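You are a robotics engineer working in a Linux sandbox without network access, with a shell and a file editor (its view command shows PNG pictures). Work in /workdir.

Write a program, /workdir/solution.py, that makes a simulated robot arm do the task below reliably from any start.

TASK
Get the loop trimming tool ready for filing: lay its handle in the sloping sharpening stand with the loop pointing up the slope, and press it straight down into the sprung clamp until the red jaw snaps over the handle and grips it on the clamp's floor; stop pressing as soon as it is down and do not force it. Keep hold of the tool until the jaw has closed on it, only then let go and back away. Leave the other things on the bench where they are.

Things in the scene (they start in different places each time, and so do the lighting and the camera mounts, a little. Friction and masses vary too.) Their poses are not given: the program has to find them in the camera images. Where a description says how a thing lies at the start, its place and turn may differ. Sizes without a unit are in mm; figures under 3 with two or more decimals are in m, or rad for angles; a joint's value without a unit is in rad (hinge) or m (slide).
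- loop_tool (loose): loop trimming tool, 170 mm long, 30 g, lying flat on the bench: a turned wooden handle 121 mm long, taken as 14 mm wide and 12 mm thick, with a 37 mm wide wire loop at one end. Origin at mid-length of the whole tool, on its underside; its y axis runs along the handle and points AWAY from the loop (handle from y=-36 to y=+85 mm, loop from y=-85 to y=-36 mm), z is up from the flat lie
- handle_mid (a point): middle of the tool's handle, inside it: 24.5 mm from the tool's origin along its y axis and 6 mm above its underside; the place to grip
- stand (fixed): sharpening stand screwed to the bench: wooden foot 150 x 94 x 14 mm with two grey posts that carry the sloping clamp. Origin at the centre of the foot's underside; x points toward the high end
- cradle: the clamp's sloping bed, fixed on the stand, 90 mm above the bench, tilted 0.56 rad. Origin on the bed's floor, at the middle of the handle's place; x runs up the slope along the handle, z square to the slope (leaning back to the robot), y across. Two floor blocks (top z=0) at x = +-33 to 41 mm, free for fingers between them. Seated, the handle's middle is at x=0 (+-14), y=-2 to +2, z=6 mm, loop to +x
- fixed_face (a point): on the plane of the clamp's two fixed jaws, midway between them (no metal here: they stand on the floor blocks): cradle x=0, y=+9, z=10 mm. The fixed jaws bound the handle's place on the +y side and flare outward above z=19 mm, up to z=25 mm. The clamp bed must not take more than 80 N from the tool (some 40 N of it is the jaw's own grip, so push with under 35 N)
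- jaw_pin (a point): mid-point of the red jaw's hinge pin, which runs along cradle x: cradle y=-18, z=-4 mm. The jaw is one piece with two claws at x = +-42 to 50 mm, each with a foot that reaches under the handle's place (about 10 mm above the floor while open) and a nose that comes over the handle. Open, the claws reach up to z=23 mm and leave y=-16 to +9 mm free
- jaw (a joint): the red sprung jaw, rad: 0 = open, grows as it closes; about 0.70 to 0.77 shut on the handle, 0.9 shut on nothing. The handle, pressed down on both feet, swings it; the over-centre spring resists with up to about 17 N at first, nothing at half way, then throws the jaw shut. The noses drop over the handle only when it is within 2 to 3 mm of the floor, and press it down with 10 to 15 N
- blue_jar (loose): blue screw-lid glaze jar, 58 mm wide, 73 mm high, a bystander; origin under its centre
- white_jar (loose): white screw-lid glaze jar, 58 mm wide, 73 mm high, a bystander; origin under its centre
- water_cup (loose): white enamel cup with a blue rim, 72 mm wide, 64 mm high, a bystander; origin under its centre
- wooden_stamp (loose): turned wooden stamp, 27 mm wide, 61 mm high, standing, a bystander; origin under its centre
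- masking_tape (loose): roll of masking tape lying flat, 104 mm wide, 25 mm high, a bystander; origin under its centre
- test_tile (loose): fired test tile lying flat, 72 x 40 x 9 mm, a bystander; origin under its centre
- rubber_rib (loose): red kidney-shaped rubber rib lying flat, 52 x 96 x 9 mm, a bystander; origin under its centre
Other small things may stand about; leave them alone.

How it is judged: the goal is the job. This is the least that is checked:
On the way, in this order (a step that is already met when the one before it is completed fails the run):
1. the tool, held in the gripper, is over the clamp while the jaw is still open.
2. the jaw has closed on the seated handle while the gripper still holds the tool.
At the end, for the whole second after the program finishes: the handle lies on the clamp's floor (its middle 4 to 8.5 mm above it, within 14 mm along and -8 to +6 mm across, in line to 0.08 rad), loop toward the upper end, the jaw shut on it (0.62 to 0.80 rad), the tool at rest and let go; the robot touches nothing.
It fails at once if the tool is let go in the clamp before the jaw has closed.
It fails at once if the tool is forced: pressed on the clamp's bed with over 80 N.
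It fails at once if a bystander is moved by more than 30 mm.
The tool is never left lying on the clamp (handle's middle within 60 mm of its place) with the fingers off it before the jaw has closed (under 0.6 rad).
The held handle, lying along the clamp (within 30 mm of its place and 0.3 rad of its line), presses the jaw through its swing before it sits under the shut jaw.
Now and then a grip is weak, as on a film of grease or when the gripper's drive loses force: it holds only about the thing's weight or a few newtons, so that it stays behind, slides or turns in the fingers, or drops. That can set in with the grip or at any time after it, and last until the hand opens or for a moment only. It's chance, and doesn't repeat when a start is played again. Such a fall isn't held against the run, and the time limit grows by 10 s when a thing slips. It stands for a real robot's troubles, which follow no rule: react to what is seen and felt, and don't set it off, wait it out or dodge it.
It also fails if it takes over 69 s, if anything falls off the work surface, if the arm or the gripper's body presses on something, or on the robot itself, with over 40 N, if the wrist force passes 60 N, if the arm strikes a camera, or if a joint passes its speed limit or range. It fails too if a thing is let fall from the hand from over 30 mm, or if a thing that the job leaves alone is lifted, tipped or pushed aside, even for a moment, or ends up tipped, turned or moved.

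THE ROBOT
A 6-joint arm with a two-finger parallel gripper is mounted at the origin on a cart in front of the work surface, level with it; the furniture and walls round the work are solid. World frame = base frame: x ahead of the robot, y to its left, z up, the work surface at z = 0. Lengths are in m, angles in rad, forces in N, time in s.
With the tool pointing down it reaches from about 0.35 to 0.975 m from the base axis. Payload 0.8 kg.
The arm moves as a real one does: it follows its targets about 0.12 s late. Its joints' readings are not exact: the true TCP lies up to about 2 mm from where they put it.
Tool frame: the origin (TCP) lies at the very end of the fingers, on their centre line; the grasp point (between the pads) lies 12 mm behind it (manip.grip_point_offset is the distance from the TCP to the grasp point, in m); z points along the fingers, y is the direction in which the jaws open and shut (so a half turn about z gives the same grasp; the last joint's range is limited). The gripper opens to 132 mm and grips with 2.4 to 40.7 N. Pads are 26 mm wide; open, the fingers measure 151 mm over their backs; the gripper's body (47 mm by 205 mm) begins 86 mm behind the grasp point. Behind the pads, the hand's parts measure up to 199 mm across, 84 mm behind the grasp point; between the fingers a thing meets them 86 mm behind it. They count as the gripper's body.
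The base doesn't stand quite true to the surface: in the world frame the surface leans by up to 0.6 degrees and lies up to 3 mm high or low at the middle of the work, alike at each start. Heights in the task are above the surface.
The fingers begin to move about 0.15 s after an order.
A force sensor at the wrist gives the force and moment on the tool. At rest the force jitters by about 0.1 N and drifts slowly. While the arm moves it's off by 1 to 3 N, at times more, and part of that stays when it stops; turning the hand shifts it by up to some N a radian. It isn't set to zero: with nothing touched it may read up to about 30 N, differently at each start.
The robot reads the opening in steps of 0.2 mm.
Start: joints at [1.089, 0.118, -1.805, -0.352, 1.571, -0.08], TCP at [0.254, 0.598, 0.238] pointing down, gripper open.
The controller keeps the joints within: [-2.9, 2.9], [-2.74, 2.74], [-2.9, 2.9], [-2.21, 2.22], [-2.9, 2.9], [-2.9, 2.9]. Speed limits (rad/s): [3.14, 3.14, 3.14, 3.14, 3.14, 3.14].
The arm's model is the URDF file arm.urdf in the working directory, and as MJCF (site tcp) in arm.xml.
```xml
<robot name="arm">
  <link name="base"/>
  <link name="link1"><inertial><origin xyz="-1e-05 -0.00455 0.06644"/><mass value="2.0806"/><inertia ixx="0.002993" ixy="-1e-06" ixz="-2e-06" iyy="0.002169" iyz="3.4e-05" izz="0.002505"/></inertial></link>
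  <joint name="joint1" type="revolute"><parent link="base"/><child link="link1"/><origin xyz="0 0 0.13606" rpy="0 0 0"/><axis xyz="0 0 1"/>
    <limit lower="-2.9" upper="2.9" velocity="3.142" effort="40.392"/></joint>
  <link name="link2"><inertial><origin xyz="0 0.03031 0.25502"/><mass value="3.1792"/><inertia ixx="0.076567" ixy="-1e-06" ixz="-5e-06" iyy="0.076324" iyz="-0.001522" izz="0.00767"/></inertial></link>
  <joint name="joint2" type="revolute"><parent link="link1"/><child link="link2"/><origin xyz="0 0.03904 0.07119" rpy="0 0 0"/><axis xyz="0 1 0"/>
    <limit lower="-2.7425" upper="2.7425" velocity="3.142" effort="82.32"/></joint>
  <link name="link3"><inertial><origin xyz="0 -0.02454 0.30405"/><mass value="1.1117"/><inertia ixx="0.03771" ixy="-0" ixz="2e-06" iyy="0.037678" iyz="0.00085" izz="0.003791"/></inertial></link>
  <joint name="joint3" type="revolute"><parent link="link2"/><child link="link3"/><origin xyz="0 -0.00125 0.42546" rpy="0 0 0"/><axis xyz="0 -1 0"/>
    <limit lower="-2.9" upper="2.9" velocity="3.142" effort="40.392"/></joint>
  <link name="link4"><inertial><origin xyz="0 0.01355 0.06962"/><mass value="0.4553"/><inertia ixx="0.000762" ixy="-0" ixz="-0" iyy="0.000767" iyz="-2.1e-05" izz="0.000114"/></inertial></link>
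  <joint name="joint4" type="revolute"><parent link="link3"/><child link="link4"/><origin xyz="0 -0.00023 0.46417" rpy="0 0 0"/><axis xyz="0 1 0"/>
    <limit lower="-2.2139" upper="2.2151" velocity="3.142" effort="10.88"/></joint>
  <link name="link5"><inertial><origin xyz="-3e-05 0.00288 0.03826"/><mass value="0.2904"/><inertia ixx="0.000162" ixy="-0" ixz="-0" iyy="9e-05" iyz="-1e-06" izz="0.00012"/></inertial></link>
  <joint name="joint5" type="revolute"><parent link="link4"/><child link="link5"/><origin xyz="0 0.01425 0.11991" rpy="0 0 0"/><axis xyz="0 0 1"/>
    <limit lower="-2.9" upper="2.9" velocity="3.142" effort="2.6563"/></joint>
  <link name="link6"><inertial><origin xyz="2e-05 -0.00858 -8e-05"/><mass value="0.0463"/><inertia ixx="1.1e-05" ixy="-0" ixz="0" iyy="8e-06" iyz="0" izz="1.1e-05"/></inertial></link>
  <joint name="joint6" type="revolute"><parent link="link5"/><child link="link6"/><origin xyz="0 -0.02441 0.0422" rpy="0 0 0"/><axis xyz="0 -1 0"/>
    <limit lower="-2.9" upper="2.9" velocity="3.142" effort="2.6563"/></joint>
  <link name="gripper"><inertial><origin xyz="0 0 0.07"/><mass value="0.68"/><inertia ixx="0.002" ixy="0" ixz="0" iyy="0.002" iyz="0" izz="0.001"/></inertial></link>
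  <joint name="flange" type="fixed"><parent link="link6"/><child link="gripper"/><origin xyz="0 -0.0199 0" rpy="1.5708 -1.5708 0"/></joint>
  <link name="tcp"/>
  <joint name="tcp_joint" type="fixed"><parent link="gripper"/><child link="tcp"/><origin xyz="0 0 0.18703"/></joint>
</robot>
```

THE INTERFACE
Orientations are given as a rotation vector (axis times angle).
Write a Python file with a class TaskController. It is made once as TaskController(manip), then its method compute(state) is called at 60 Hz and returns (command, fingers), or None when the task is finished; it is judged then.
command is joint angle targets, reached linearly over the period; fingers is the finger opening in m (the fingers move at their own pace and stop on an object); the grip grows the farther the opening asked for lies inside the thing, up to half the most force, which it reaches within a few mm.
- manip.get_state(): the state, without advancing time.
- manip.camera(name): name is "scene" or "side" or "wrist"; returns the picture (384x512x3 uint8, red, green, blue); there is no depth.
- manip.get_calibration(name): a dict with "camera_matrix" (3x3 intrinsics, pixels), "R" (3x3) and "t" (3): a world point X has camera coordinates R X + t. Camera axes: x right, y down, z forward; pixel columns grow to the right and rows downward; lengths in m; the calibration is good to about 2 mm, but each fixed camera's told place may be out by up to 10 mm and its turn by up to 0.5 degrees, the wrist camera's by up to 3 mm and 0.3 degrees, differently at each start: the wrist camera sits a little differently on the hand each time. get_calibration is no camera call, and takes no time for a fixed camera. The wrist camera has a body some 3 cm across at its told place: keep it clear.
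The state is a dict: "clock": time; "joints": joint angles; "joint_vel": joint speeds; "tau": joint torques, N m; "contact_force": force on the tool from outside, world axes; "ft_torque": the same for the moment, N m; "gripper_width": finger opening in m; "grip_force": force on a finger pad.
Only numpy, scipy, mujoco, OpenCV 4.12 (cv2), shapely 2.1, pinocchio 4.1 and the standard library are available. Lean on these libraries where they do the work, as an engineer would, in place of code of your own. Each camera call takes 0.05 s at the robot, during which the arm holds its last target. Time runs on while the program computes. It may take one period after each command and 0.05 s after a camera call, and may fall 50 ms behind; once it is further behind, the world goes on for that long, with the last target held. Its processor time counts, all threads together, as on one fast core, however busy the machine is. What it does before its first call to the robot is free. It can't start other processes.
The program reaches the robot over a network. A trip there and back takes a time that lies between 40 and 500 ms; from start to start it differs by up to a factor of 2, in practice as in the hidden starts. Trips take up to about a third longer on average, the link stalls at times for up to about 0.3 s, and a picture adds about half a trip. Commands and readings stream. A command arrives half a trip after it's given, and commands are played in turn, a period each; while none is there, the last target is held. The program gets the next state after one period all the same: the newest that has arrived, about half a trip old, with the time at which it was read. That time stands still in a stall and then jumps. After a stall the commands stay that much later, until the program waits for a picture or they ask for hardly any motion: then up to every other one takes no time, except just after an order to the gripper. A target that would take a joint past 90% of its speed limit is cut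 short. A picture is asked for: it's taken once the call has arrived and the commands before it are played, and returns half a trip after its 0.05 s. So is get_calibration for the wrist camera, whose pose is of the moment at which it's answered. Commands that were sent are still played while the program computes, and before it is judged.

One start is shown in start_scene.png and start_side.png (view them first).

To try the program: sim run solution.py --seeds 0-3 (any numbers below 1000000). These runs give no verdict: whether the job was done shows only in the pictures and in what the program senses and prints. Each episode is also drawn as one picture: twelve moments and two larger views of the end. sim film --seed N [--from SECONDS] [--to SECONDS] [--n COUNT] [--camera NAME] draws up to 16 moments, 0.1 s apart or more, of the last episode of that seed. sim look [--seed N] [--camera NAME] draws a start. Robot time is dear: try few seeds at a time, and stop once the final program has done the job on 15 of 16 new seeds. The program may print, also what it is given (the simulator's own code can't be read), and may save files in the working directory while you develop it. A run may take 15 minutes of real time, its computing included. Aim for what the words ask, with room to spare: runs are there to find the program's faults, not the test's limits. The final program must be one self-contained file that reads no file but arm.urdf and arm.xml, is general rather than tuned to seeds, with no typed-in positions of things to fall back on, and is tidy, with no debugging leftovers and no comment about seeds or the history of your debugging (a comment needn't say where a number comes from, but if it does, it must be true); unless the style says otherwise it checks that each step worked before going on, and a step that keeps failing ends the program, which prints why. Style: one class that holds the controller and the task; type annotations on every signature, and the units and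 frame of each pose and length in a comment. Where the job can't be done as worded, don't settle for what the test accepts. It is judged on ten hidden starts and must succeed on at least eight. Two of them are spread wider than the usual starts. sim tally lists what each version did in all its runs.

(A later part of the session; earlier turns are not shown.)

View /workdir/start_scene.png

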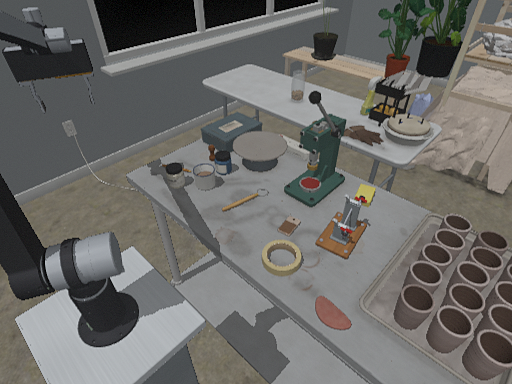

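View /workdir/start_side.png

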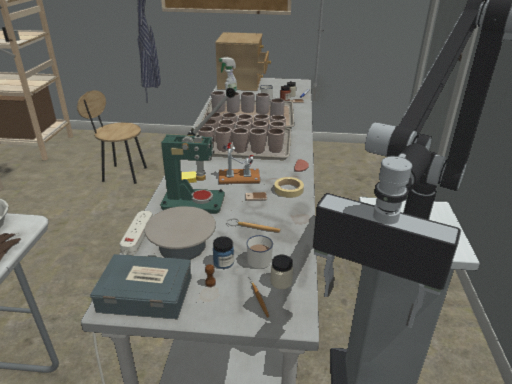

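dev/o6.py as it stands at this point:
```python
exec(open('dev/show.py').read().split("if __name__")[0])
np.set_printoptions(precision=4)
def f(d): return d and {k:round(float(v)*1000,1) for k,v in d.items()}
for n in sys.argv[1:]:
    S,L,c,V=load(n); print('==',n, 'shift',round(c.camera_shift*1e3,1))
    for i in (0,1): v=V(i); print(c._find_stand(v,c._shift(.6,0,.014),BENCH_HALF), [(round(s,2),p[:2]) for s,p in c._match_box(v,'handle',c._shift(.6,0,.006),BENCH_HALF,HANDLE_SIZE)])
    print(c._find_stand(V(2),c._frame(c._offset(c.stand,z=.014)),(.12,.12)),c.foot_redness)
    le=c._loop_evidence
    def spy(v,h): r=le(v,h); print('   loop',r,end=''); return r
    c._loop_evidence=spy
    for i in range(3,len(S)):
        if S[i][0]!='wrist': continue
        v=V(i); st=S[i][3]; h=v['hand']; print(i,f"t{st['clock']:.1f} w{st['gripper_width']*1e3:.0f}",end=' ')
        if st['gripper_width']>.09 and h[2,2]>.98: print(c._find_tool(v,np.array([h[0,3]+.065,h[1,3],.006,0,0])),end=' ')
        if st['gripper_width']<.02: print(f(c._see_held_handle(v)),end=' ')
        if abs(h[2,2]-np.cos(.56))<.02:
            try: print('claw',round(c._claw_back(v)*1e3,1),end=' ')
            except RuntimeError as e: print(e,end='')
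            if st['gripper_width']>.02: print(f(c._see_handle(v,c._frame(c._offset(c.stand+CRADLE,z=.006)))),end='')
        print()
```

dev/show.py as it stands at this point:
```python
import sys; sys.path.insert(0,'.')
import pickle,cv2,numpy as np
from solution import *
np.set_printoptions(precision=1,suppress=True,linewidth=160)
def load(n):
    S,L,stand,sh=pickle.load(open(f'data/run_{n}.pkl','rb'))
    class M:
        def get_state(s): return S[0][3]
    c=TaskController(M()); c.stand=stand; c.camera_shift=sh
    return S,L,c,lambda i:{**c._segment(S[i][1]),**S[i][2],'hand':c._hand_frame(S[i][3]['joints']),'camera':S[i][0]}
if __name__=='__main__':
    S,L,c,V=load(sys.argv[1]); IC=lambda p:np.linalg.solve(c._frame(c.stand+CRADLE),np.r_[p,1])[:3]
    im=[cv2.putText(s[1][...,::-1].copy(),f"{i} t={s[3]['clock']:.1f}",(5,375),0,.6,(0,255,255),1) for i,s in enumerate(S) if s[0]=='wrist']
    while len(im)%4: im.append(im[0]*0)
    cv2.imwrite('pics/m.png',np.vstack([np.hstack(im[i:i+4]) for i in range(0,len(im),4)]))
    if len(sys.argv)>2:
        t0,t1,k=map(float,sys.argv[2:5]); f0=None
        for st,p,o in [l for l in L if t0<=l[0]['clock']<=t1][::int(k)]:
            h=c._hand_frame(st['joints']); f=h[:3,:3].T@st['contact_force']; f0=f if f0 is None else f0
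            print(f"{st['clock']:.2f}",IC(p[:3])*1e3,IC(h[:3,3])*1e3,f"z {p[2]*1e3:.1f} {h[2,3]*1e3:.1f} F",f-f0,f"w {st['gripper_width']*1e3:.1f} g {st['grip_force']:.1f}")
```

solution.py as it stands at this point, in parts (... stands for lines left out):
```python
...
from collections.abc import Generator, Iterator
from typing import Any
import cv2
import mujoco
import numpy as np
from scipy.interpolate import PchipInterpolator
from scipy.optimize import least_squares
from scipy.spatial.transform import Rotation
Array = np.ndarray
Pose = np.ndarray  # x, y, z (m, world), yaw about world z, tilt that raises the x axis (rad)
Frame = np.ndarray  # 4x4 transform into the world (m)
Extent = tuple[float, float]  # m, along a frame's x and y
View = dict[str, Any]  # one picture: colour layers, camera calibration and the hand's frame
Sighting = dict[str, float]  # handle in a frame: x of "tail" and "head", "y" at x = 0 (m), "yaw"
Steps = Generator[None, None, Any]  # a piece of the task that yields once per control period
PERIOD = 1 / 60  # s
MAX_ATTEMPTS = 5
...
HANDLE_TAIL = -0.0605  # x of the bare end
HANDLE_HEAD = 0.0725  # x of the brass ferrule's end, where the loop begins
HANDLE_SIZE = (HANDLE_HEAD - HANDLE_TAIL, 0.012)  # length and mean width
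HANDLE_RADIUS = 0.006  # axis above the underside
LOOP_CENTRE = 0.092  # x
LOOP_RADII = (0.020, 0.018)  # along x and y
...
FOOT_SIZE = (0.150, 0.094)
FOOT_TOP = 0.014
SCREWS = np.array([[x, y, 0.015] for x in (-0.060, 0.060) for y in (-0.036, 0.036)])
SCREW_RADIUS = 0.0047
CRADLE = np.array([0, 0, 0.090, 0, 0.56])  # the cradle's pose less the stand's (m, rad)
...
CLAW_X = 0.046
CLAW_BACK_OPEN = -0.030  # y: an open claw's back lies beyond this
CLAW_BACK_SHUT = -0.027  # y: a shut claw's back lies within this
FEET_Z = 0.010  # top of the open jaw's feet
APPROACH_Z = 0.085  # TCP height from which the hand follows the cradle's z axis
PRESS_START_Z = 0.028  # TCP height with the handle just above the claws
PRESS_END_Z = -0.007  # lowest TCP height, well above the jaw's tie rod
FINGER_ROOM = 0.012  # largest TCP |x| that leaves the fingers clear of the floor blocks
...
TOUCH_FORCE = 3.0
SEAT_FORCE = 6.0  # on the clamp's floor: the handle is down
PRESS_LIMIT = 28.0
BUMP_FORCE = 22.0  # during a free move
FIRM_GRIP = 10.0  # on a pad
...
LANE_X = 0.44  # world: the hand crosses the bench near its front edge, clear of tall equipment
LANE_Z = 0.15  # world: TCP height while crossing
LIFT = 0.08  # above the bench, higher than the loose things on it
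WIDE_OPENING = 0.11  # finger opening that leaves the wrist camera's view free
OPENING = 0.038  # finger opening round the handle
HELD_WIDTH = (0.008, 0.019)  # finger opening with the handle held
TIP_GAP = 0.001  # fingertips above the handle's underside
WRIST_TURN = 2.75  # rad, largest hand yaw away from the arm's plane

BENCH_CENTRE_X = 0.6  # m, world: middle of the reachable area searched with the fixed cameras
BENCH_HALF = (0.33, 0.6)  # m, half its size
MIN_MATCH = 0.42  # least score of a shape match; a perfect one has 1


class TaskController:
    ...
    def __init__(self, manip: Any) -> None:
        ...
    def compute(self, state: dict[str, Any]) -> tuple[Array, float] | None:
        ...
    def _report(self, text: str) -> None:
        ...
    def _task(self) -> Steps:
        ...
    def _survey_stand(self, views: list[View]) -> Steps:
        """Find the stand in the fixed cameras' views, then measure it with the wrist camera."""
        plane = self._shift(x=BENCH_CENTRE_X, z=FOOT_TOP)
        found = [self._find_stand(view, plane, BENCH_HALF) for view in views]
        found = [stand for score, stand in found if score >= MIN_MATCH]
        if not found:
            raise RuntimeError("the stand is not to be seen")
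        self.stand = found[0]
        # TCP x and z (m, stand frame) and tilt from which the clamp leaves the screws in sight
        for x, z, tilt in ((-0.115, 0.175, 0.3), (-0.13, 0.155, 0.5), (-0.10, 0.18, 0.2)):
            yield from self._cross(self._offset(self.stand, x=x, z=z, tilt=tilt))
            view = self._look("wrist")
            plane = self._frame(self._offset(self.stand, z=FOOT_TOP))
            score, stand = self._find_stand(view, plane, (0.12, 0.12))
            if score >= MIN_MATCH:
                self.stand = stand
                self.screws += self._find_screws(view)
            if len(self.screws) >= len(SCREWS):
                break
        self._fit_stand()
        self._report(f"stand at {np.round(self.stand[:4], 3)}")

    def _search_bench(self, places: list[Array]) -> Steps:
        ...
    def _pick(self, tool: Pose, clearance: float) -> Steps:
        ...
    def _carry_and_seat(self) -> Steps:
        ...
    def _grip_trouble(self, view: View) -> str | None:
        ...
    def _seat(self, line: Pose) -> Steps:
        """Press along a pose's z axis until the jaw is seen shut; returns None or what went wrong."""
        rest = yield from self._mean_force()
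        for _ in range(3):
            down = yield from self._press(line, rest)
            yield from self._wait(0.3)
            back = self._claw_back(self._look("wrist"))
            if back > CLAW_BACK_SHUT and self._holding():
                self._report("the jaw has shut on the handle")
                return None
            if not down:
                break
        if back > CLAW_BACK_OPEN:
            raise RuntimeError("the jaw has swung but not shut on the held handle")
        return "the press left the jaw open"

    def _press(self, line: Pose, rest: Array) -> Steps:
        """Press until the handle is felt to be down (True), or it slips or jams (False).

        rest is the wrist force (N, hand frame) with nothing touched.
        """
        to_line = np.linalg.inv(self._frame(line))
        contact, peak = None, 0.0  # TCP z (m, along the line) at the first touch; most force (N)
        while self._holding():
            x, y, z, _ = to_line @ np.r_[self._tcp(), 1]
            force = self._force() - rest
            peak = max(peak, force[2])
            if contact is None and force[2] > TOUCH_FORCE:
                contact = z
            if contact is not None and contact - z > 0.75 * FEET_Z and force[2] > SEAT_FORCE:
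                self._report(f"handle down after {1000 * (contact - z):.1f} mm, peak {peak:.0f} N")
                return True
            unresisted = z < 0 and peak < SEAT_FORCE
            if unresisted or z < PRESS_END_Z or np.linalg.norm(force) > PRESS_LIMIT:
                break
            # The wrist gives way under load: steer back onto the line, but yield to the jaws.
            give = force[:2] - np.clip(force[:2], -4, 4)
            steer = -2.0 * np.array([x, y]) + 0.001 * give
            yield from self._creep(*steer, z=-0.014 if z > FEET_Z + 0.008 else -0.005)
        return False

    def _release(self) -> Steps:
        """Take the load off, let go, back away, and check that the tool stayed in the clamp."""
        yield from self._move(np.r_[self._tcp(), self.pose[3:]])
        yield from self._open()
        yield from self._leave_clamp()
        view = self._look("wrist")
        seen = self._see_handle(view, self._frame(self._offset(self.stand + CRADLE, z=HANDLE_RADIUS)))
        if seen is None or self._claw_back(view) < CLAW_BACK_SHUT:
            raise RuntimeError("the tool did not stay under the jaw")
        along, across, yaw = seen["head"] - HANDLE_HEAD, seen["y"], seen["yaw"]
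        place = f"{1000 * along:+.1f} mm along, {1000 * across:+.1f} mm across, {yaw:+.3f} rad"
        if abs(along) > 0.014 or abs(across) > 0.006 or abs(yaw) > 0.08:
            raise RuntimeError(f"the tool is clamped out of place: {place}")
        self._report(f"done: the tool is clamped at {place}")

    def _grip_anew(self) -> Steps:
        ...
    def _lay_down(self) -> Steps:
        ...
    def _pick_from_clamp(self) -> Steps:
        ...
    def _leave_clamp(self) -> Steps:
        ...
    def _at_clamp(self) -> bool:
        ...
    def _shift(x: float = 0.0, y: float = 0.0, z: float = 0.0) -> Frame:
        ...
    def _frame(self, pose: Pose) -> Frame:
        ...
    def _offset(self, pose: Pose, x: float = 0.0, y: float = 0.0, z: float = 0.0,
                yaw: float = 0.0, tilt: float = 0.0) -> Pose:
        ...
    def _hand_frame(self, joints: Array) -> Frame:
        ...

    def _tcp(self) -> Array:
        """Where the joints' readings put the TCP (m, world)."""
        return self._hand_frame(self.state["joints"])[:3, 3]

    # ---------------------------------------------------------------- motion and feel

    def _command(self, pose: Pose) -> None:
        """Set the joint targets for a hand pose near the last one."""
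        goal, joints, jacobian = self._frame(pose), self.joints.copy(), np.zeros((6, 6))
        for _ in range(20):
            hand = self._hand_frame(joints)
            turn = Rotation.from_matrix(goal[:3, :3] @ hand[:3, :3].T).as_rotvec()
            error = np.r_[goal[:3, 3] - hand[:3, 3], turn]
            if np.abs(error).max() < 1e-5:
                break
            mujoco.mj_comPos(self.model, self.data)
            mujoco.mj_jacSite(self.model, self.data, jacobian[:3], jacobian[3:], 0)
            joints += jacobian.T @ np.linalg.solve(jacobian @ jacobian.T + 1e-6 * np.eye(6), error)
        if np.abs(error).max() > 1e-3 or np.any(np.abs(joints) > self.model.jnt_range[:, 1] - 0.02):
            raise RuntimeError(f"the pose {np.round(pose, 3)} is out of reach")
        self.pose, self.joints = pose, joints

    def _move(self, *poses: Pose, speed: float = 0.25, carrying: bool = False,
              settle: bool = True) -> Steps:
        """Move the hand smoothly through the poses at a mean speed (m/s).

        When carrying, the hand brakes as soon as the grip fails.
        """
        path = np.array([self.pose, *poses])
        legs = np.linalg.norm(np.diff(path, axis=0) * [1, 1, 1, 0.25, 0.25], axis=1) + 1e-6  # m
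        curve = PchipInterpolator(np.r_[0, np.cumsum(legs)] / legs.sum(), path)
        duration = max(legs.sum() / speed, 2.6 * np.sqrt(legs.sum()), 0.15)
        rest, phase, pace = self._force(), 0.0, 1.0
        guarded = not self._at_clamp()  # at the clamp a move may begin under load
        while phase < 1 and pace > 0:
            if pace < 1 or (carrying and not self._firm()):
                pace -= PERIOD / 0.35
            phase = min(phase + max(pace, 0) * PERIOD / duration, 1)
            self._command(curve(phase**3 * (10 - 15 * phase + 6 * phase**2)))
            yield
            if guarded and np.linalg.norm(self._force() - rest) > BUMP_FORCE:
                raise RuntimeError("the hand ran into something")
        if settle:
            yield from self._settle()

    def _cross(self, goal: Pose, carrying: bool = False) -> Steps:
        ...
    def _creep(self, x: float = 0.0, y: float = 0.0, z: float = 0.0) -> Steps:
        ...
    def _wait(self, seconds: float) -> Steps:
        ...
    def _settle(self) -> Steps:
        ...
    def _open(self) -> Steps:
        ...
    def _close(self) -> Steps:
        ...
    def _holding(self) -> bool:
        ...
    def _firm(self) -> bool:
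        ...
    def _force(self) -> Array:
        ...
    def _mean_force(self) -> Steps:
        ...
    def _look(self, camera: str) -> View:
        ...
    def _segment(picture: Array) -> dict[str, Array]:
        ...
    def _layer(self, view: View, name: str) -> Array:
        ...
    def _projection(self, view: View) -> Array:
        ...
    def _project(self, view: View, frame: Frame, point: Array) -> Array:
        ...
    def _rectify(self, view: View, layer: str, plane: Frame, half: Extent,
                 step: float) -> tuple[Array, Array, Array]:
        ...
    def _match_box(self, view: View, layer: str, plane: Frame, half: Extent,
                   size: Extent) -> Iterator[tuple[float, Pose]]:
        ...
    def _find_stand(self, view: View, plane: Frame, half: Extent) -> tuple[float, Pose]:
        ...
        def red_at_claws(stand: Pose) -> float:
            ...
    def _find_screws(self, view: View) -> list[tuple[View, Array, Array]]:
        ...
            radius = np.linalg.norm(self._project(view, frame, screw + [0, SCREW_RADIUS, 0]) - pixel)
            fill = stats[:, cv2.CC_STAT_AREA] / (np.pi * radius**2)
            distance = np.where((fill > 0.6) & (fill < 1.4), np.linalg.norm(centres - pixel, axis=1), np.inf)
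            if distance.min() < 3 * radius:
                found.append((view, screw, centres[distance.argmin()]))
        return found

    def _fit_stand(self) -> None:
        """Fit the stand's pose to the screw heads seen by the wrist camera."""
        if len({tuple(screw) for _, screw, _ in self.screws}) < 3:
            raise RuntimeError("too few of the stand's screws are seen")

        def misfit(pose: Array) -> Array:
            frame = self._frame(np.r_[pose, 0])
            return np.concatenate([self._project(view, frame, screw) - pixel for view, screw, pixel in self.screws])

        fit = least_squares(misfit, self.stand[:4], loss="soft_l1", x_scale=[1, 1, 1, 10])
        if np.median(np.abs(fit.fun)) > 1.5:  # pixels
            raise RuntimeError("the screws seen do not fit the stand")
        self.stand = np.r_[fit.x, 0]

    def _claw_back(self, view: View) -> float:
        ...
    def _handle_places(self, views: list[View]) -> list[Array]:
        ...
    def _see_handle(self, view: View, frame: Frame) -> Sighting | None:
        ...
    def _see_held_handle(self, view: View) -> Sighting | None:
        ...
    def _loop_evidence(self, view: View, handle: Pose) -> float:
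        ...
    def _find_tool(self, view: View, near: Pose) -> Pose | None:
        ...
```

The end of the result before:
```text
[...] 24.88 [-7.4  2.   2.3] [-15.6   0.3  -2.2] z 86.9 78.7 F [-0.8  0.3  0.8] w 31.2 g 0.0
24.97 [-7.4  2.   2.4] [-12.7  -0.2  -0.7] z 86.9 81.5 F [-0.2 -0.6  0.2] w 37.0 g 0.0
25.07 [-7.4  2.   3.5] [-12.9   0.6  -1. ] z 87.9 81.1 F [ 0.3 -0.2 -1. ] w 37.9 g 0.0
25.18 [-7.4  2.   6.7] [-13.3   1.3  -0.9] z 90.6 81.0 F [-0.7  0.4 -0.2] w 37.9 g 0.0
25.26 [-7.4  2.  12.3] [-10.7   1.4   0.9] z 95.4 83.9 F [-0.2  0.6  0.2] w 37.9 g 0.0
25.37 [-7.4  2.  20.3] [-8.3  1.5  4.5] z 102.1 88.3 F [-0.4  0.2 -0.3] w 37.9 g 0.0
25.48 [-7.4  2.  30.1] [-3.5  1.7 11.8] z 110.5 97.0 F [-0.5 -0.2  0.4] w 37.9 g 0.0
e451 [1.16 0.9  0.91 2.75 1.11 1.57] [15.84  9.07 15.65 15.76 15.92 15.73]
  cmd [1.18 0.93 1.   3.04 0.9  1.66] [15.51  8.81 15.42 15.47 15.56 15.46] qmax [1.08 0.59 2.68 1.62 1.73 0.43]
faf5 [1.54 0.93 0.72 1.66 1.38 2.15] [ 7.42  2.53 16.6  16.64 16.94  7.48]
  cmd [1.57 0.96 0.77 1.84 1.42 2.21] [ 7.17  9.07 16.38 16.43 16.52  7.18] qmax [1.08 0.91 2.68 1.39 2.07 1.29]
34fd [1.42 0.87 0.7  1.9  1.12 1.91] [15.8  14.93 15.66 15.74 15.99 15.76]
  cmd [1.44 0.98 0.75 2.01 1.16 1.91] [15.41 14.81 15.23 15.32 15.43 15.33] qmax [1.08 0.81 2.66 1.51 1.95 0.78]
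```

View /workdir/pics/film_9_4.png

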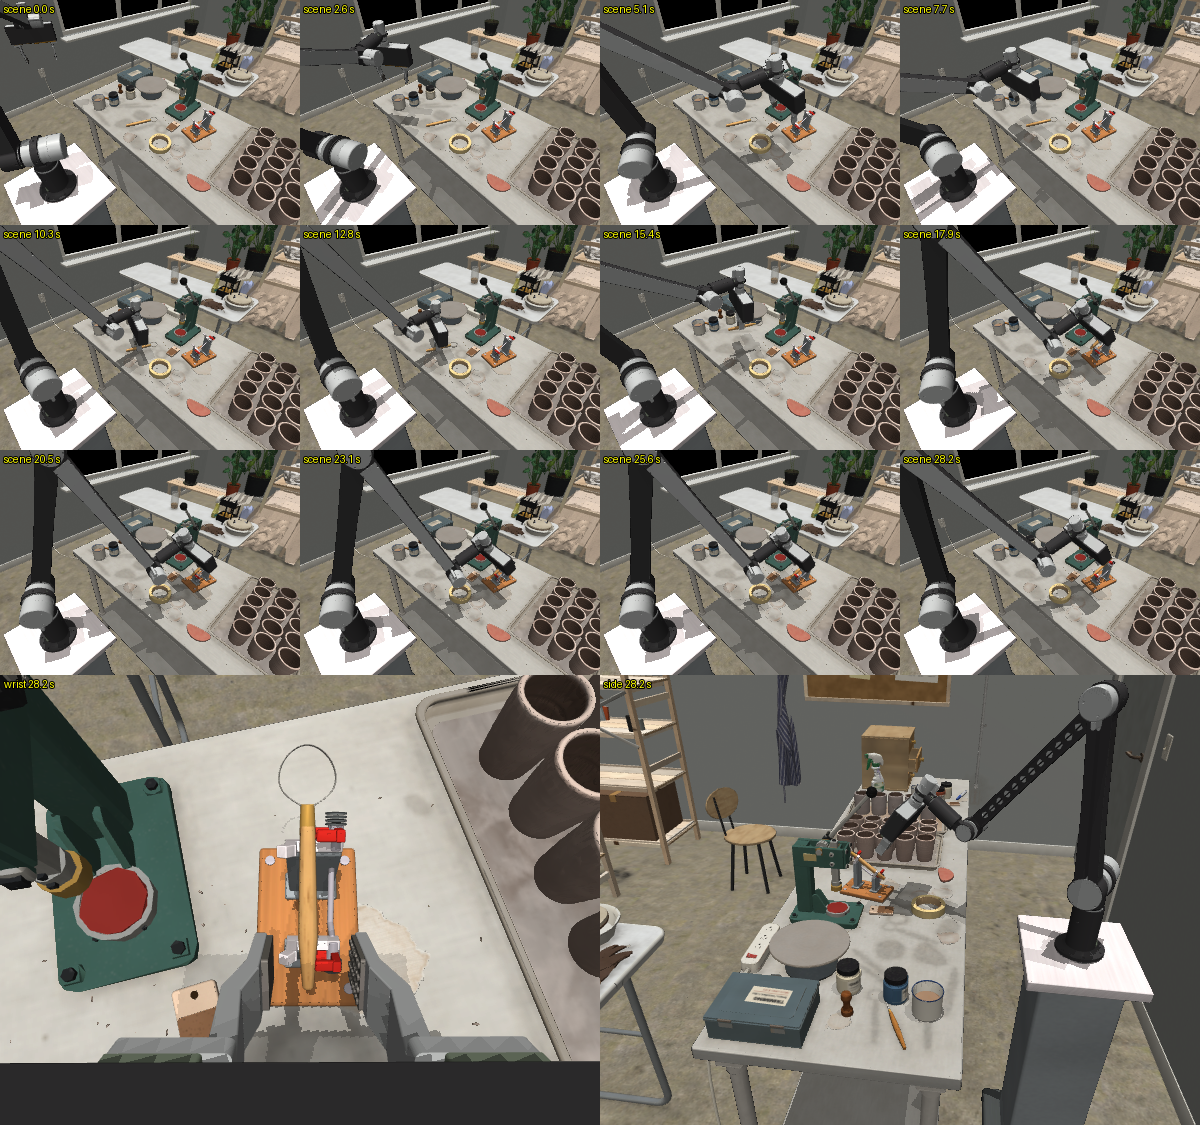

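```bash
cd /workdir; python - <<'E'
exec(open('dev/ed.py').read())
rep('''    def _command(self, pose: Pose) -> None:
        """Set the joint targets for a hand pose near the last one."""
        goal, joints, jacobian = self._frame(pose), self.joints.copy(), np.zeros((6, 6))
''','''    def _solve(self, pose: Pose, near: Array) -> Array:
        """The joint angles (rad) for a hand pose, starting from nearby ones."""
        goal, joints, jacobian = self._frame(pose), near.copy(), np.zeros((6, 6))
''')
rep('''        self.pose, self.joints = pose, joints
''','''        return joints

    def _command(self, pose: Pose) -> None:
        self.pose, self.joints = pose, self._solve(pose, self.joints)
''')
rep('''        duration = max(legs.sum() / speed, 2.6 * np.sqrt(legs.sum()), 0.15)
''','''
        def pose_at(phase: float) -> Pose:
            return curve(phase**3 * (10 - 15 * phase + 6 * phase**2))

        samples, joints = 20, [self.joints]
        for sample in range(1, samples + 1):
            joints.append(self._solve(pose_at(sample / samples), joints[-1]))
        joint_time = np.abs(np.diff(joints, axis=0)).max() * samples / JOINT_SPEED
        duration = max(legs.sum() / speed, 2.6 * np.sqrt(legs.sum()), joint_time, 0.15)
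''')
rep("self._command(curve(phase**3 * (10 - 15 * phase + 6 * phase**2)))","self._command(pose_at(phase))")
rep("WRIST_TURN = 2.75","JOINT_SPEED = 1.8  # rad/s, the most that is asked for\nWRIST_TURN = 2.75")
rep("steer = -2.0 * np.array([x, y]) + 0.001 * give","steer = -np.array([0.6 * x, 2.0 * y]) + 0.001 * give  # m/s")
rep("((-0.115, 0.175, 0.3), (-0.13, 0.155, 0.5), (-0.10, 0.18, 0.2))","((-0.115, 0.175, 0.3), (-0.10, 0.18, 0.2), (-0.08, 0.18, 0.1))")
rep("            if len(self.screws) >= len(SCREWS):","            if self._screw_count() >= 3:")
rep("        if len({tuple(screw) for _, screw, _ in self.screws}) < 3:","        if self._screw_count() < 3:")
rep('''    def _fit_stand(self)''','''    def _screw_count(self) -> int:
        return len({tuple(screw) for _, screw, _ in self.screws})

    def _fit_stand(self)''')
rep('''            yield from self._wait(0.3)
            back =''','''            yield from self._ease_off(rest)
            back =''')
rep('''    def _release(self) -> Steps:
        """Take the load off, let go, back away, and check that the tool stayed in the clamp."""
        yield from self._move(np.r_[self._tcp(), self.pose[3:]])
''','''    def _ease_off(self, rest: Array) -> Steps:
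        """Stop pressing: draw the target back until the wrist force is near rest (N, hand frame)."""
        start = self.pose[:3]
        yield from self._wait(0.15)
        while self._force()[2] - rest[2] > SEAT_FORCE and np.linalg.norm(self.pose[:3] - start) < 0.008:
            yield from self._creep(z=0.008)
        yield from self._wait(0.25)

    def _release(self) -> Steps:
        """Let go, back away, and check that the tool stayed in the clamp."""
''')
save()
E
cat > dev/faults.py <<'E'
exec(open('/workdir/dev/logged.py').read())
Base=TaskController
MODE=open('/workdir/dev/mode').read().strip()
class TaskController(Base):
    fired=False; weak=False; n=0
    def hook(s,st):
        r=Base.hook(s,st)
        if r is None: return r
        q,w=r
        z=np.linalg.solve(s._frame(s.stand+ns['CRADLE']),np.r_[s.pose[:3],1])[2]
        if not s.fired and s.grip and s._holding():
            if MODE in('press','stay') and s._at_clamp() and z<0.02: s.fired=s.weak=True
            if MODE.startswith('drop') and s.pose[1]<float(MODE[4:]): s.fired=s.weak=True
            if MODE=='turn' and s.pose[2]>.1: s.fired=s.weak=True
            if s.fired: print('fault',st['clock'])
        if s.weak:
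            s.n+=1
            if w>0.02: s.weak=False
            elif MODE=='press': w=0.0141; 
            elif MODE=='stay': w=0.0141 if z>0.009 and s.n<200 else (0.016 if z<.03 else 0)
            elif MODE=='turn': w=0.0146 if s.n<14 else 0
            else: w=0.022 if s.n<25 else 0
        return q,w
E
echo press > dev/mode; sim run dev/faults.py --seeds 7;  echo drop-0.06 > dev/mode; sim run dev/faults.py --seeds 8
```

```text
seed 7: ran (27.58 s, 0.51 s of it while the program computed)
  peaks (forces smoothed over 0.04 s; joint_speed as a share of its limit): {'wrist_N': 17.81, 'joint_speed': 0.58}
  printed:
    [ 4.8 s] stand at [ 0.543 -0.23   0.001 -0.169]
    [ 7.4 s] tool at [0.462 0.147 0.006 0.137]
    fault 18.825
    [23.1 s] handle down after 7.7 mm, peak 18 N
    [23.8 s] the jaw has shut on the handle
    [26.2 s] done: the tool is clamped at -3.5 mm along, +1.9 mm across, -0.010 rad
    data/run_9e33.pkl
seed 7 drawn, picture: /workdir/pics/film_10_7.png
1 run
seed 8: ran (25.05 s, 0.86 s of it while the program computed)
  peaks (forces smoothed over 0.04 s; joint_speed as a share of its limit): {'wrist_N': 10.33, 'joint_speed': 0.58}
  printed:
    [ 4.8 s] stand at [ 0.544 -0.247  0.001  0.165]
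    [ 7.3 s] tool at [ 0.424  0.061  0.006 -0.128]
    fault 14.3667
    [15.6 s] attempt 1: the tool is gone from the fingers
    [23.7 s] giving up: the tool is not to be seen
    data/run_e0bf.pkl
seed 8 drawn, picture: /workdir/pics/film_11_8.png
1 run
```

```bash
cd /workdir; python dev/show.py 9e33 19 25.5 8 | cut -c1-140; python dev/show.py e0bf; python dev/o6.py e0bf
```

View /workdir/pics/m.png

View /workdir/pics/film_11_8.png

```text
19.00 [-1.  -0.1 17.5] [-1.  -0.2 20.7] z 105.5 108.3 F [0. 0. 0.] w 14.0 g 20.3
19.13 [-1.  -0.1 15.6] [-1.  -0.2 18.9] z 104.0 106.7 F [ 0.5  0.1 -0.4] w 14.0 g 20.3
19.27 [-1.  -0.  14.5] [-0.9 -0.1 17. ] z 103.0 105.2 F [0.2 0.1 0.5] w 14.3 g 6.1
19.40 [-1.  -0.  13.8] [-1.  -0.1 15.2] z 102.4 103.6 F [ 0.1 -0.1 -0. ] w 14.3 g 6.1
19.54 [-1.   0.  13.2] [-0.9 -0.  14.3] z 101.9 102.9 F [0.1 0.3 0.2] w 14.3 g 6.1
19.67 [-1.   0.  12.5] [-0.9 -0.  13.7] z 101.3 102.3 F [-0.1  0.2  0.1] w 14.3 g 6.1
19.78 [-1.   0.  11.8] [-0.9 -0.  13.1] z 100.7 101.8 F [-0.2  0.2  0.1] w 14.3 g 6.1
19.92 [-1.   0.  11.2] [-1.   0.  12.4] z 100.2 101.3 F [-0.1  0.5  0.3] w 14.3 g 6.1
20.07 [-1.   0.  10.5] [-1.   0.  11.6] z 99.6 100.6 F [0.4 0.3 0.3] w 14.3 g 6.1
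20.21 [-1.   0.   9.9] [-1.  0. 11.] z 99.0 100.0 F [0.3 0.5 0.6] w 14.3 g 6.1
20.33 [-1.   0.   9.2] [-1.  -0.  10.4] z 98.5 99.5 F [0.1 0.5 0.7] w 14.3 g 6.1
20.47 [-1.   0.   8.5] [-0.8 -0.2 10. ] z 97.9 99.2 F [-0.2  0.6  2.1] w 14.3 g 6.1
20.60 [-1.1  0.1  7.8] [-0.5 -0.4  9.7] z 97.3 99.2 F [-0.5  0.6  4.9] w 14.3 g 6.1
20.73 [-1.1  0.3  7.2] [ 0.1 -0.7  9.5] z 96.7 99.3 F [-1.5  0.6  7.6] w 14.3 g 6.1
20.86 [-1.2  0.5  6.5] [ 0.5 -1.   9.4] z 96.1 99.5 F [-1.7  1.1  9.8] w 14.3 g 6.2
21.00 [-1.4  0.8  5.8] [ 1.  -1.3  9.3] z 95.5 99.6 F [-2.4  1.4 11.6] w 14.3 g 6.4
21.14 [-1.5  1.2  5.2] [ 1.4 -1.5  9.2] z 94.8 99.7 F [-2.3  0.8 12.7] w 14.3 g 6.3
21.27 [-1.7  1.6  4.5] [ 1.7 -1.7  9. ] z 94.1 99.8 F [-3.2  0.9 15.1] w 14.3 g 7.0
21.38 [-2.   2.1  3.8] [ 2.  -1.7  8.9] z 93.4 99.9 F [-2.9  0.9 15.7] w 14.3 g 7.2
21.53 [-2.2  2.6  3.2] [ 2.2 -1.7  8.2] z 92.7 99.4 F [-2.7  0.5 14.9] w 14.3 g 6.7
21.67 [-2.5  3.   2.5] [ 2.4 -1.6  7.9] z 92.0 99.2 F [-3.1  1.  17.3] w 14.3 g 8.2
21.80 [-2.8  3.4  1.9] [ 2.6 -1.6  7.8] z 91.3 99.2 F [-0.4 -1.6 11.3] w 14.3 g 4.7
21.93 [-3.1  3.8  1.2] [ 2.9 -1.5  7.6] z 90.6 99.2 F [-1.4  0.6 13.1] w 14.3 g 4.9
22.02 [-3.4  4.3  0.5] [ 3.3 -1.6  7.3] z 89.8 99.2 F [-2.5  0.5 16.5] w 14.3 g 8.1
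22.18 [-3.6  4.4  0.3] [ 3.5 -1.6  7. ] z 89.6 99.0 F [-2.5  0.1 16.1] w 14.3 g 8.2
22.33 [-3.9  4.8 -0.4] [ 3.6 -1.6  7. ] z 88.8 99.0 F [-2.8  0.3 17. ] w 14.3 g 8.2
22.47 [-4.3  5.2 -1.1] [ 3.4 -1.1  5.9] z 88.1 98.0 F [-2.2  0.1 15.2] w 14.3 g 7.5
22.61 [-4.6  5.5 -1.7] [ 3.5 -1.1  5.8] z 87.3 98.0 F [-3.   0.2 16.9] w 14.3 g 7.8
22.74 [-5.   5.7 -2.4] [ 3.7 -0.9  5.6] z 86.5 97.9 F [-3.1  0.4 17.7] w 14.3 g 8.3
22.87 [-5.4  5.9 -3.1] [ 3.7 -0.5  5.2] z 85.8 97.6 F [-3.3  0.8 18.4] w 14.3 g 8.6
23.00 [-5.8  5.9 -3.7] [3.6 0.6 4.2] z 85.0 96.7 F [-2.1 -0.  15.2] w 14.3 g 8.4
23.12 [-6.1  5.6 -4.4] [3.5 2.  2.7] z 84.3 95.4 F [ 0.5  0.1 11.3] w 14.3 g 8.2
23.26 [-6.1  5.6 -4.4] [2.  2.4 0.1] z 84.3 92.3 F [ 2.  -0.9  5.7] w 14.3 g 6.2
23.41 [-6.1  5.6 -4.4] [-3.4  2.5 -3.7] z 84.3 86.3 F [-0.  -0.7  1.2] w 14.3 g 6.2
23.53 [-6.1  5.6 -4.4] [-3.4  2.5 -3.8] z 84.3 86.2 F [-0.7 -0.7  2.5] w 14.3 g 6.3
23.92 [-6.1  5.6 -4.4] [-3.6  2.5 -3.7] z 84.3 86.2 F [ 3.1 -3.6 -1.7] w 14.3 g 6.3
24.06 [-6.1  5.6 -4.4] [-3.6  2.5 -3.6] z 84.3 86.2 F [ 3.5 -3.4 -1.7] w 14.3 g 6.3
24.21 [-6.1  5.6 -4.4] [-6.1 10.4 -5.4] z 84.3 83.4 F [1.  0.1 0.6] w 31.4 g 0.0
24.33 [-6.1  5.6 -4.2] [-6.7 12.3 -5.6] z 84.5 82.9 F [ 0.5 -0.2  1. ] w 37.5 g 0.0
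24.48 [-6.1  5.6 -1.7] [-7.  12.7 -5.8] z 86.5 82.6 F [ 0.2 -0.1  0.6] w 37.9 g 0.0
24.61 [-6.1  5.6  4.5] [-8.2 11.9 -6.1] z 91.8 81.7 F [ 0.2 -0.1  0.5] w 37.9 g 0.0
24.73 [-6.1  5.6 14.7] [-8.6 10.7 -3. ] z 100.4 84.2 F [ 0.  -0.   0.2] w 37.9 g 0.0
24.87 [-6.1  5.6 27.9] [-7.3  8.9  5.5] z 111.6 92.0 F [0.1 0.4 0.5] w 37.9 g 0.0
25.00 [-6.1  5.6 42.7] [-6.7  7.2 17.3] z 124.2 102.3 F [ 0.2  0.6 -0.4] w 37.9 g 0.0
25.14 [-6.1  5.6 57.2] [-6.5  6.5 32.3] z 136.5 115.1 F [-0.2  0.   0.4] w 37.9 g 0.0
25.26 [-6.1  5.6 69.6] [-6.4  6.3 45.4] z 147.0 126.3 F [0.6 0.2 1.5] w 37.9 g 0.0
25.40 [-6.1  5.6 78.6] [-6.3  6.3 60.5] z 154.6 139.2 F [ 0.9 -0.1  0.3] w 37.9 g 0.0
== e0bf shift 0.3
(0.6351471543312073, array([ 0.546 , -0.249 ,  0.    ,  0.2094,  0.    ])) [(0.76, array([0.438, 0.06 ])), (0.29, array([ 0.372, -0.105])), (0.29, array([0.513, 0.051]))]
(0.5421282649040222, array([ 0.54  , -0.252 ,  0.    ,  0.2094,  0.    ])) [(0.61, array([0.426, 0.042])), (0.27, array([ 0.714, -0.255])), (0.27, array([ 0.426, -0.093]))]
(0.7523958086967468, array([ 0.544 , -0.2465,  0.0006,  0.1653,  0.    ])) {'scene': 0.5447980165481567, 'side': 0.6056766510009766, 'wrist': 0.5568870902061462}
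3 t7.3 w110    loop 1.0   loop 0.0[ 0.4242  0.0613  0.006  -0.1278  0.    ] 
4 t12.1 w14 {'tail': -63.0, 'head': 73.5, 'y': 0.0, 'yaw': -1.7} 
5 t13.5 w14 {'tail': -63.5, 'head': 73.5, 'y': -0.0, 'yaw': -1.5} 
6 t15.6 w0 None claw -33.0 
7 t17.4 w110    loop 0.025   loop 0.05None 
10 t19.6 w110    loop 0.1   loop 0.075None 
11 t21.2 w110    loop 0.0   loop 0.125None 
12 t22.2 w110    loop 0.0   loop 0.1None 
13 t23.7 w110    loop 0.0   loop 0.075None
```

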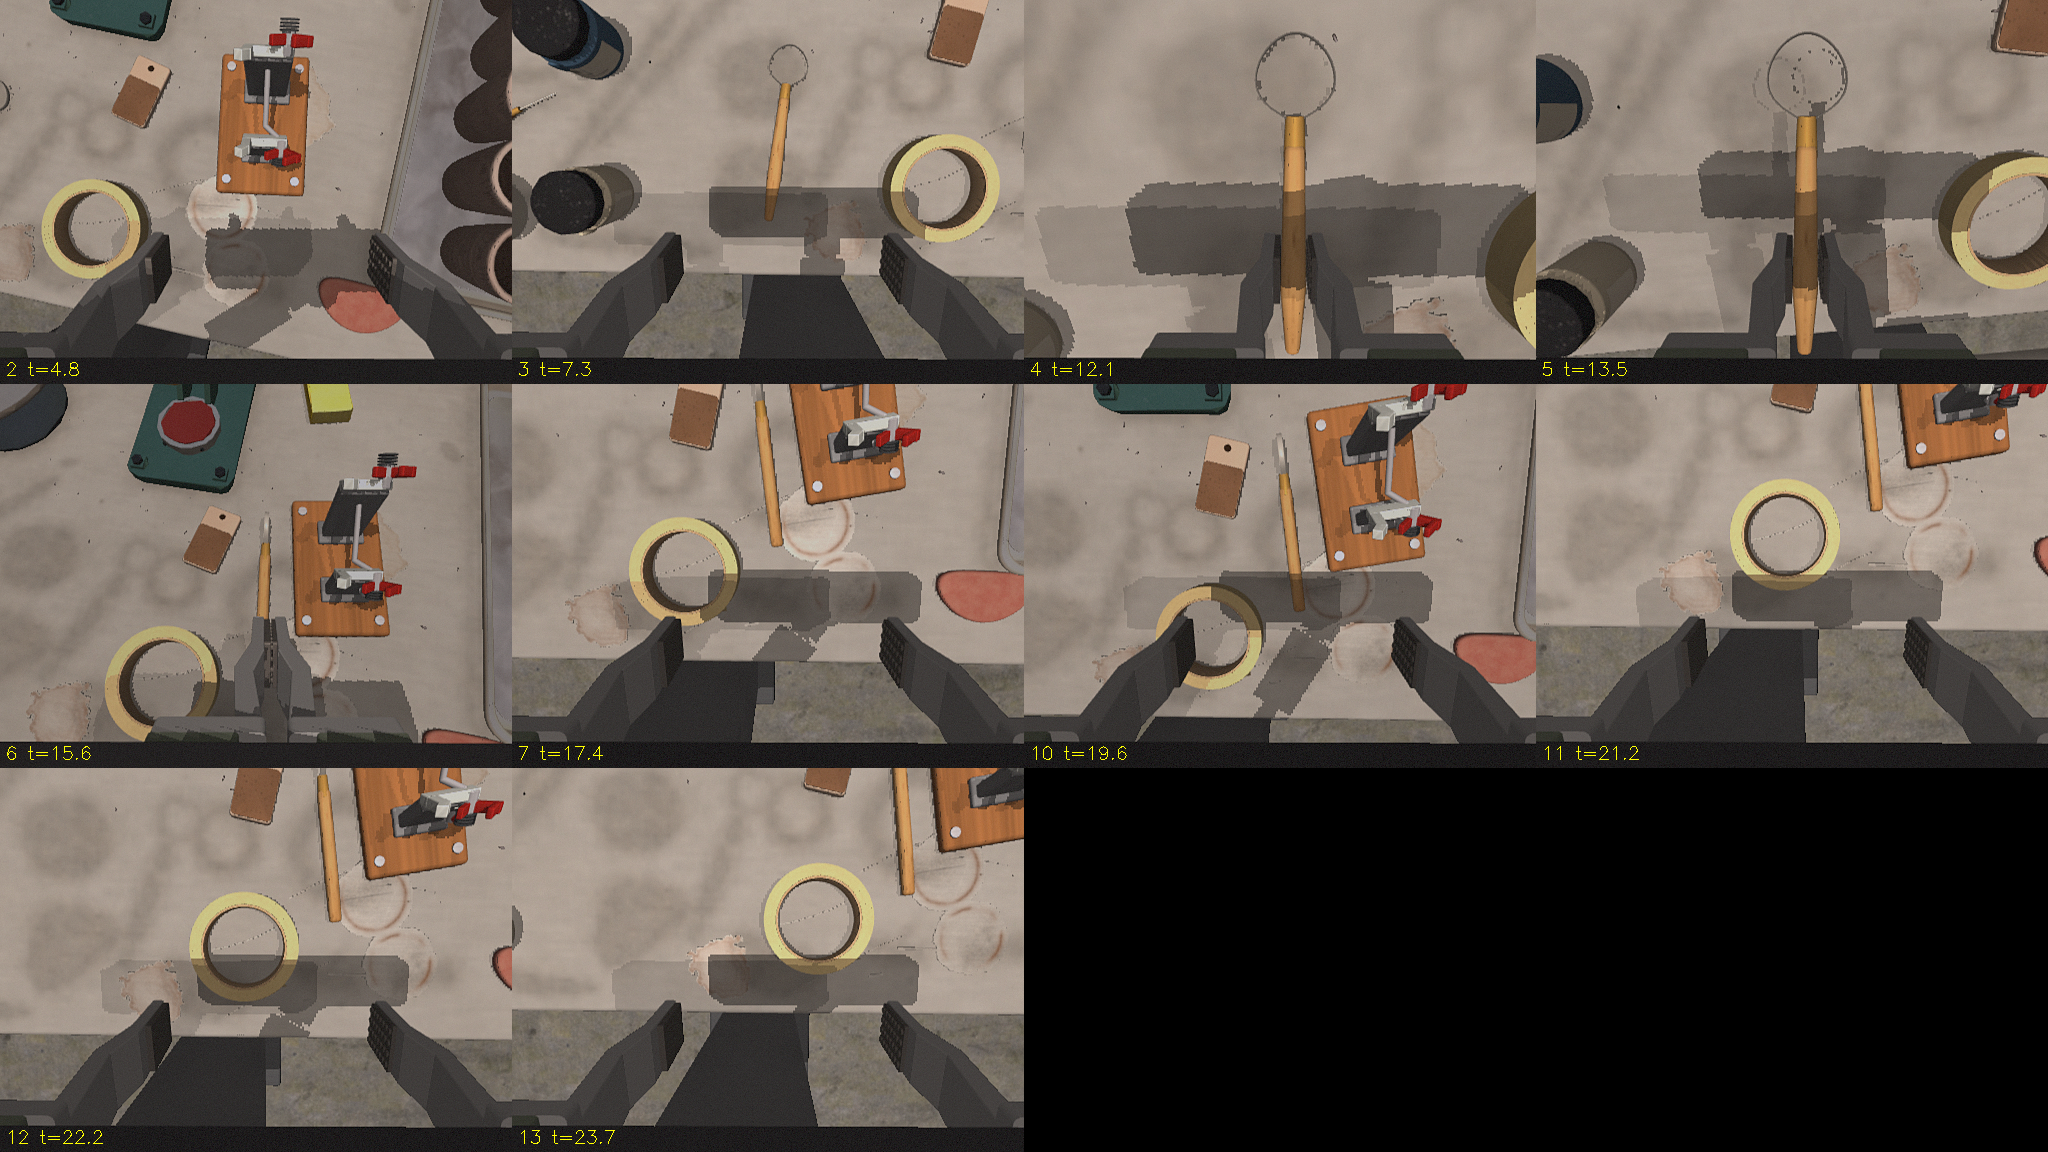

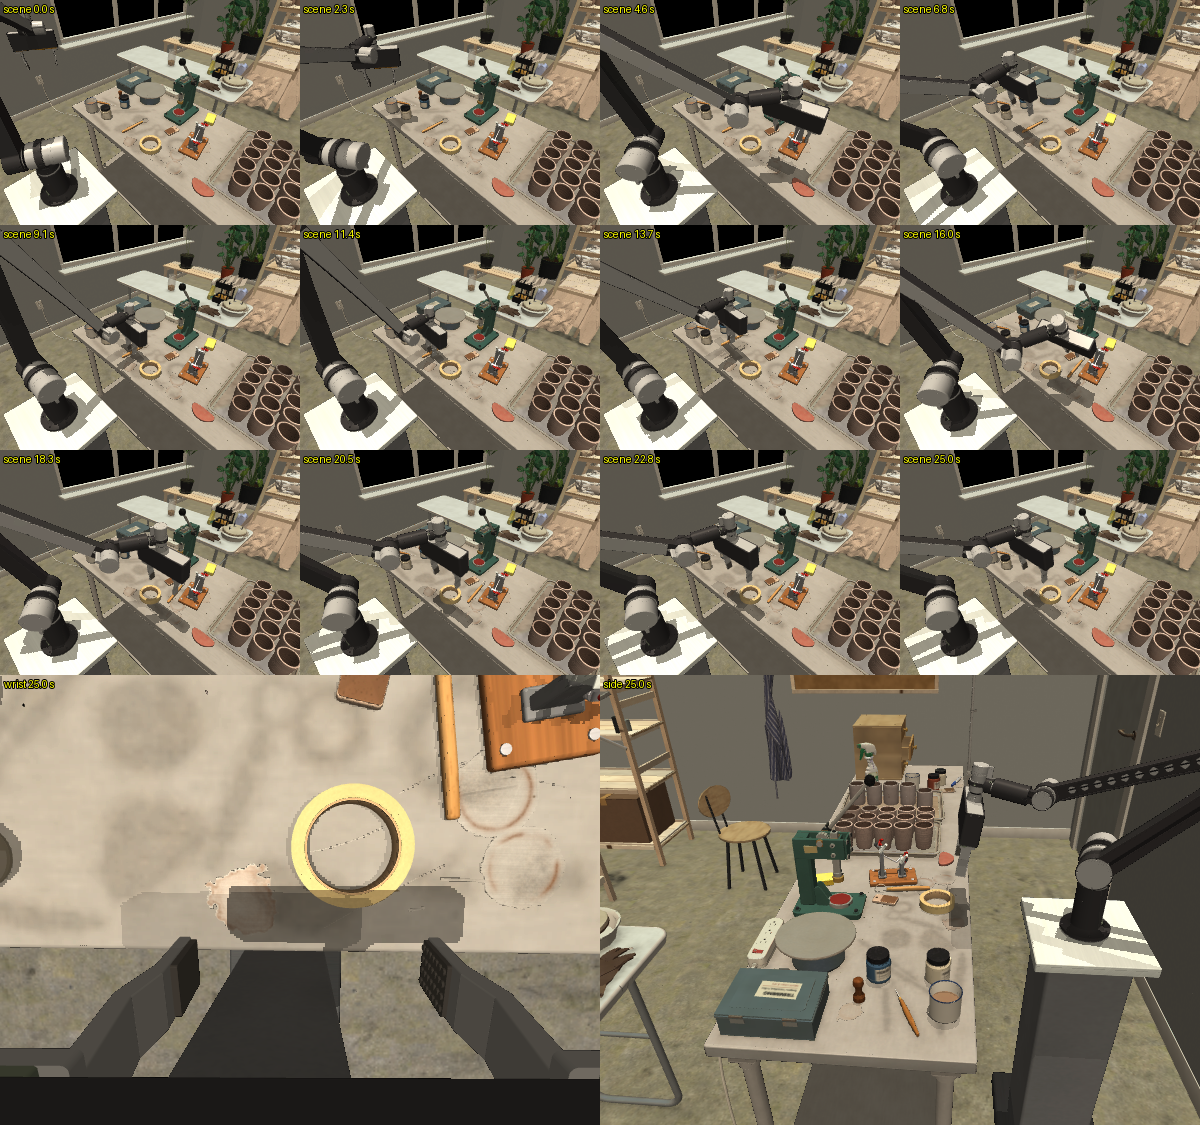

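```bash
cd /workdir; cat > dev/o8.py <<'E'
exec(open('dev/show.py').read().split("if __name__")[0])
np.set_printoptions(precision=3)
import glob
for n in [g[9:13] for g in glob.glob('data/run_*')]:
    S,L,c,V=load(n); c._find_stand(V(2),c._frame(c._offset(c.stand,z=.014)),(.12,.12)); print('==',n,c.foot_redness)
    for i in range(3,len(S)):
        if S[i][0]!='wrist': continue
        v=V(i); st=S[i][3]; h=v['hand']
        if st['gripper_width']>.09 and h[2,2]>.98:
            for s,g in c._match_box(v,'handle',c._shift(h[0,3]+.065,h[1,3],.006),(.2,.3),HANDLE_SIZE):
                if s<.33: continue
                seen=c._see_handle(v,c._frame(g))
                if not seen: continue
                ax=c._offset(g,y=seen['y'],yaw=seen['yaw'])
                r=[np.median(c._rectify(v,'redness',c._frame(c._offset(ax,x=x)),(hx,.002),.001)[0]) for x,hx in((seen['tail']+.009,.006),(0,.03),(seen['head']-.009,.006))]
                print(i,round(s,2),g[:2],round(seen['head']-seen['tail'],4),c.foot_redness['wrist']-np.array(r))
        if .008<st['gripper_width']<.02 and h[2,3]<.01:
            seen=c._see_held_handle(v); print(i,'held loop',c._loop_evidence(v,np.r_[(h@[seen['head']-HANDLE_HEAD,0,.006,1])[:3],np.arctan2(h[1,0],h[0,0]),0]),seen['head']-seen['tail'],seen['head'])
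E
python dev/o8.py
```

```text
== e0bf {'wrist': 0.5568870902061462}
3 0.83 [0.429 0.06 ] 0.134 [0.088 0.152 0.192]
3 0.34 [0.354 0.069] 0.091 [0.088 0.42  0.171]
3 0.33 [ 0.372 -0.066] 0.0785 [0.277 0.279 0.301]
4 held loop 1.0 0.1365 0.0735
7 0.9 [ 0.491 -0.176] 0.1355 [0.094 0.152 0.191]
7 0.38 [ 0.416 -0.185] 0.093 [0.094 0.109 0.163]
7 0.34 [ 0.566 -0.167] 0.0915 [0.169 0.45  0.191]
10 0.81 [ 0.486 -0.177] 0.1335 [0.087 0.161 0.198]
10 0.38 [ 0.561 -0.168] 0.0945 [0.159 0.204 0.198]
10 0.35 [ 0.429 -0.066] 0.0835 [0.279 0.278 0.275]
11 0.8 [ 0.477 -0.177] 0.1155 [0.094 0.134 0.15 ]
11 0.36 [ 0.354 -0.105] 0.065 [0.273 0.272 0.273]
12 0.89 [ 0.492 -0.177] 0.135 [0.097 0.151 0.193]
12 0.37 [ 0.417 -0.186] 0.0935 [0.097 0.112 0.162]
12 0.35 [ 0.567 -0.168] 0.0905 [0.162 0.557 0.193]
13 0.8 [ 0.474 -0.178] 0.1155 [0.095 0.116 0.142]
13 0.37 [ 0.354 -0.109] 0.065 [0.28  0.275 0.278]
== 35df {'wrist': 0.5354064702987671}
4 0.82 [0.45  0.147] 0.128 [0.079 0.092 0.171]
4 0.39 [ 0.393 -0.078] 0.0665 [0.27  0.271 0.264]
5 held loop 1.0 0.1355 0.07150000000000001
== 34fd {'wrist': 0.5420385003089905}
3 0.87 [0.513 0.109] 0.134 [0.089 0.1   0.181]
3 0.36 [0.585 0.085] 0.093 [0.101 0.185 0.181]
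4 held loop 1.0 0.137 0.07200000000000001
== 9e33 {'wrist': 0.5582995414733887}
3 0.79 [0.465 0.147] 0.1335 [0.097 0.113 0.194]
3 0.37 [0.54  0.156] 0.0945 [0.114 0.187 0.193]
4 held loop 1.0 0.1365 0.0735
== e451 {'wrist': 0.5688037276268005}
3 0.8 [0.447 0.038] 0.1325 [0.103 0.123 0.191]
4 held loop 1.0 0.1305 0.0735
== e65c {'wrist': 0.5435782074928284}
3 0.86 [0.468 0.113] 0.1325 [0.086 0.128 0.179]
3 0.35 [0.537 0.143] 0.093 [0.146 0.141 0.179]
4 held loop 1.0 0.131 0.0755
== f53f {'wrist': 0.6093591451644897}
3 0.74 [0.525 0.09 ] 0.1335 [0.139 0.152 0.224]
4 held loop 1.0 0.1365 0.0735
== faf5 {'wrist': 0.5314575433731079}
4 0.84 [0.462 0.054] 0.1345 [0.073 0.091 0.168]
4 0.33 [0.387 0.045] 0.093 [0.072 0.084 0.094]
5 held loop 1.0 0.1375 0.0735
```

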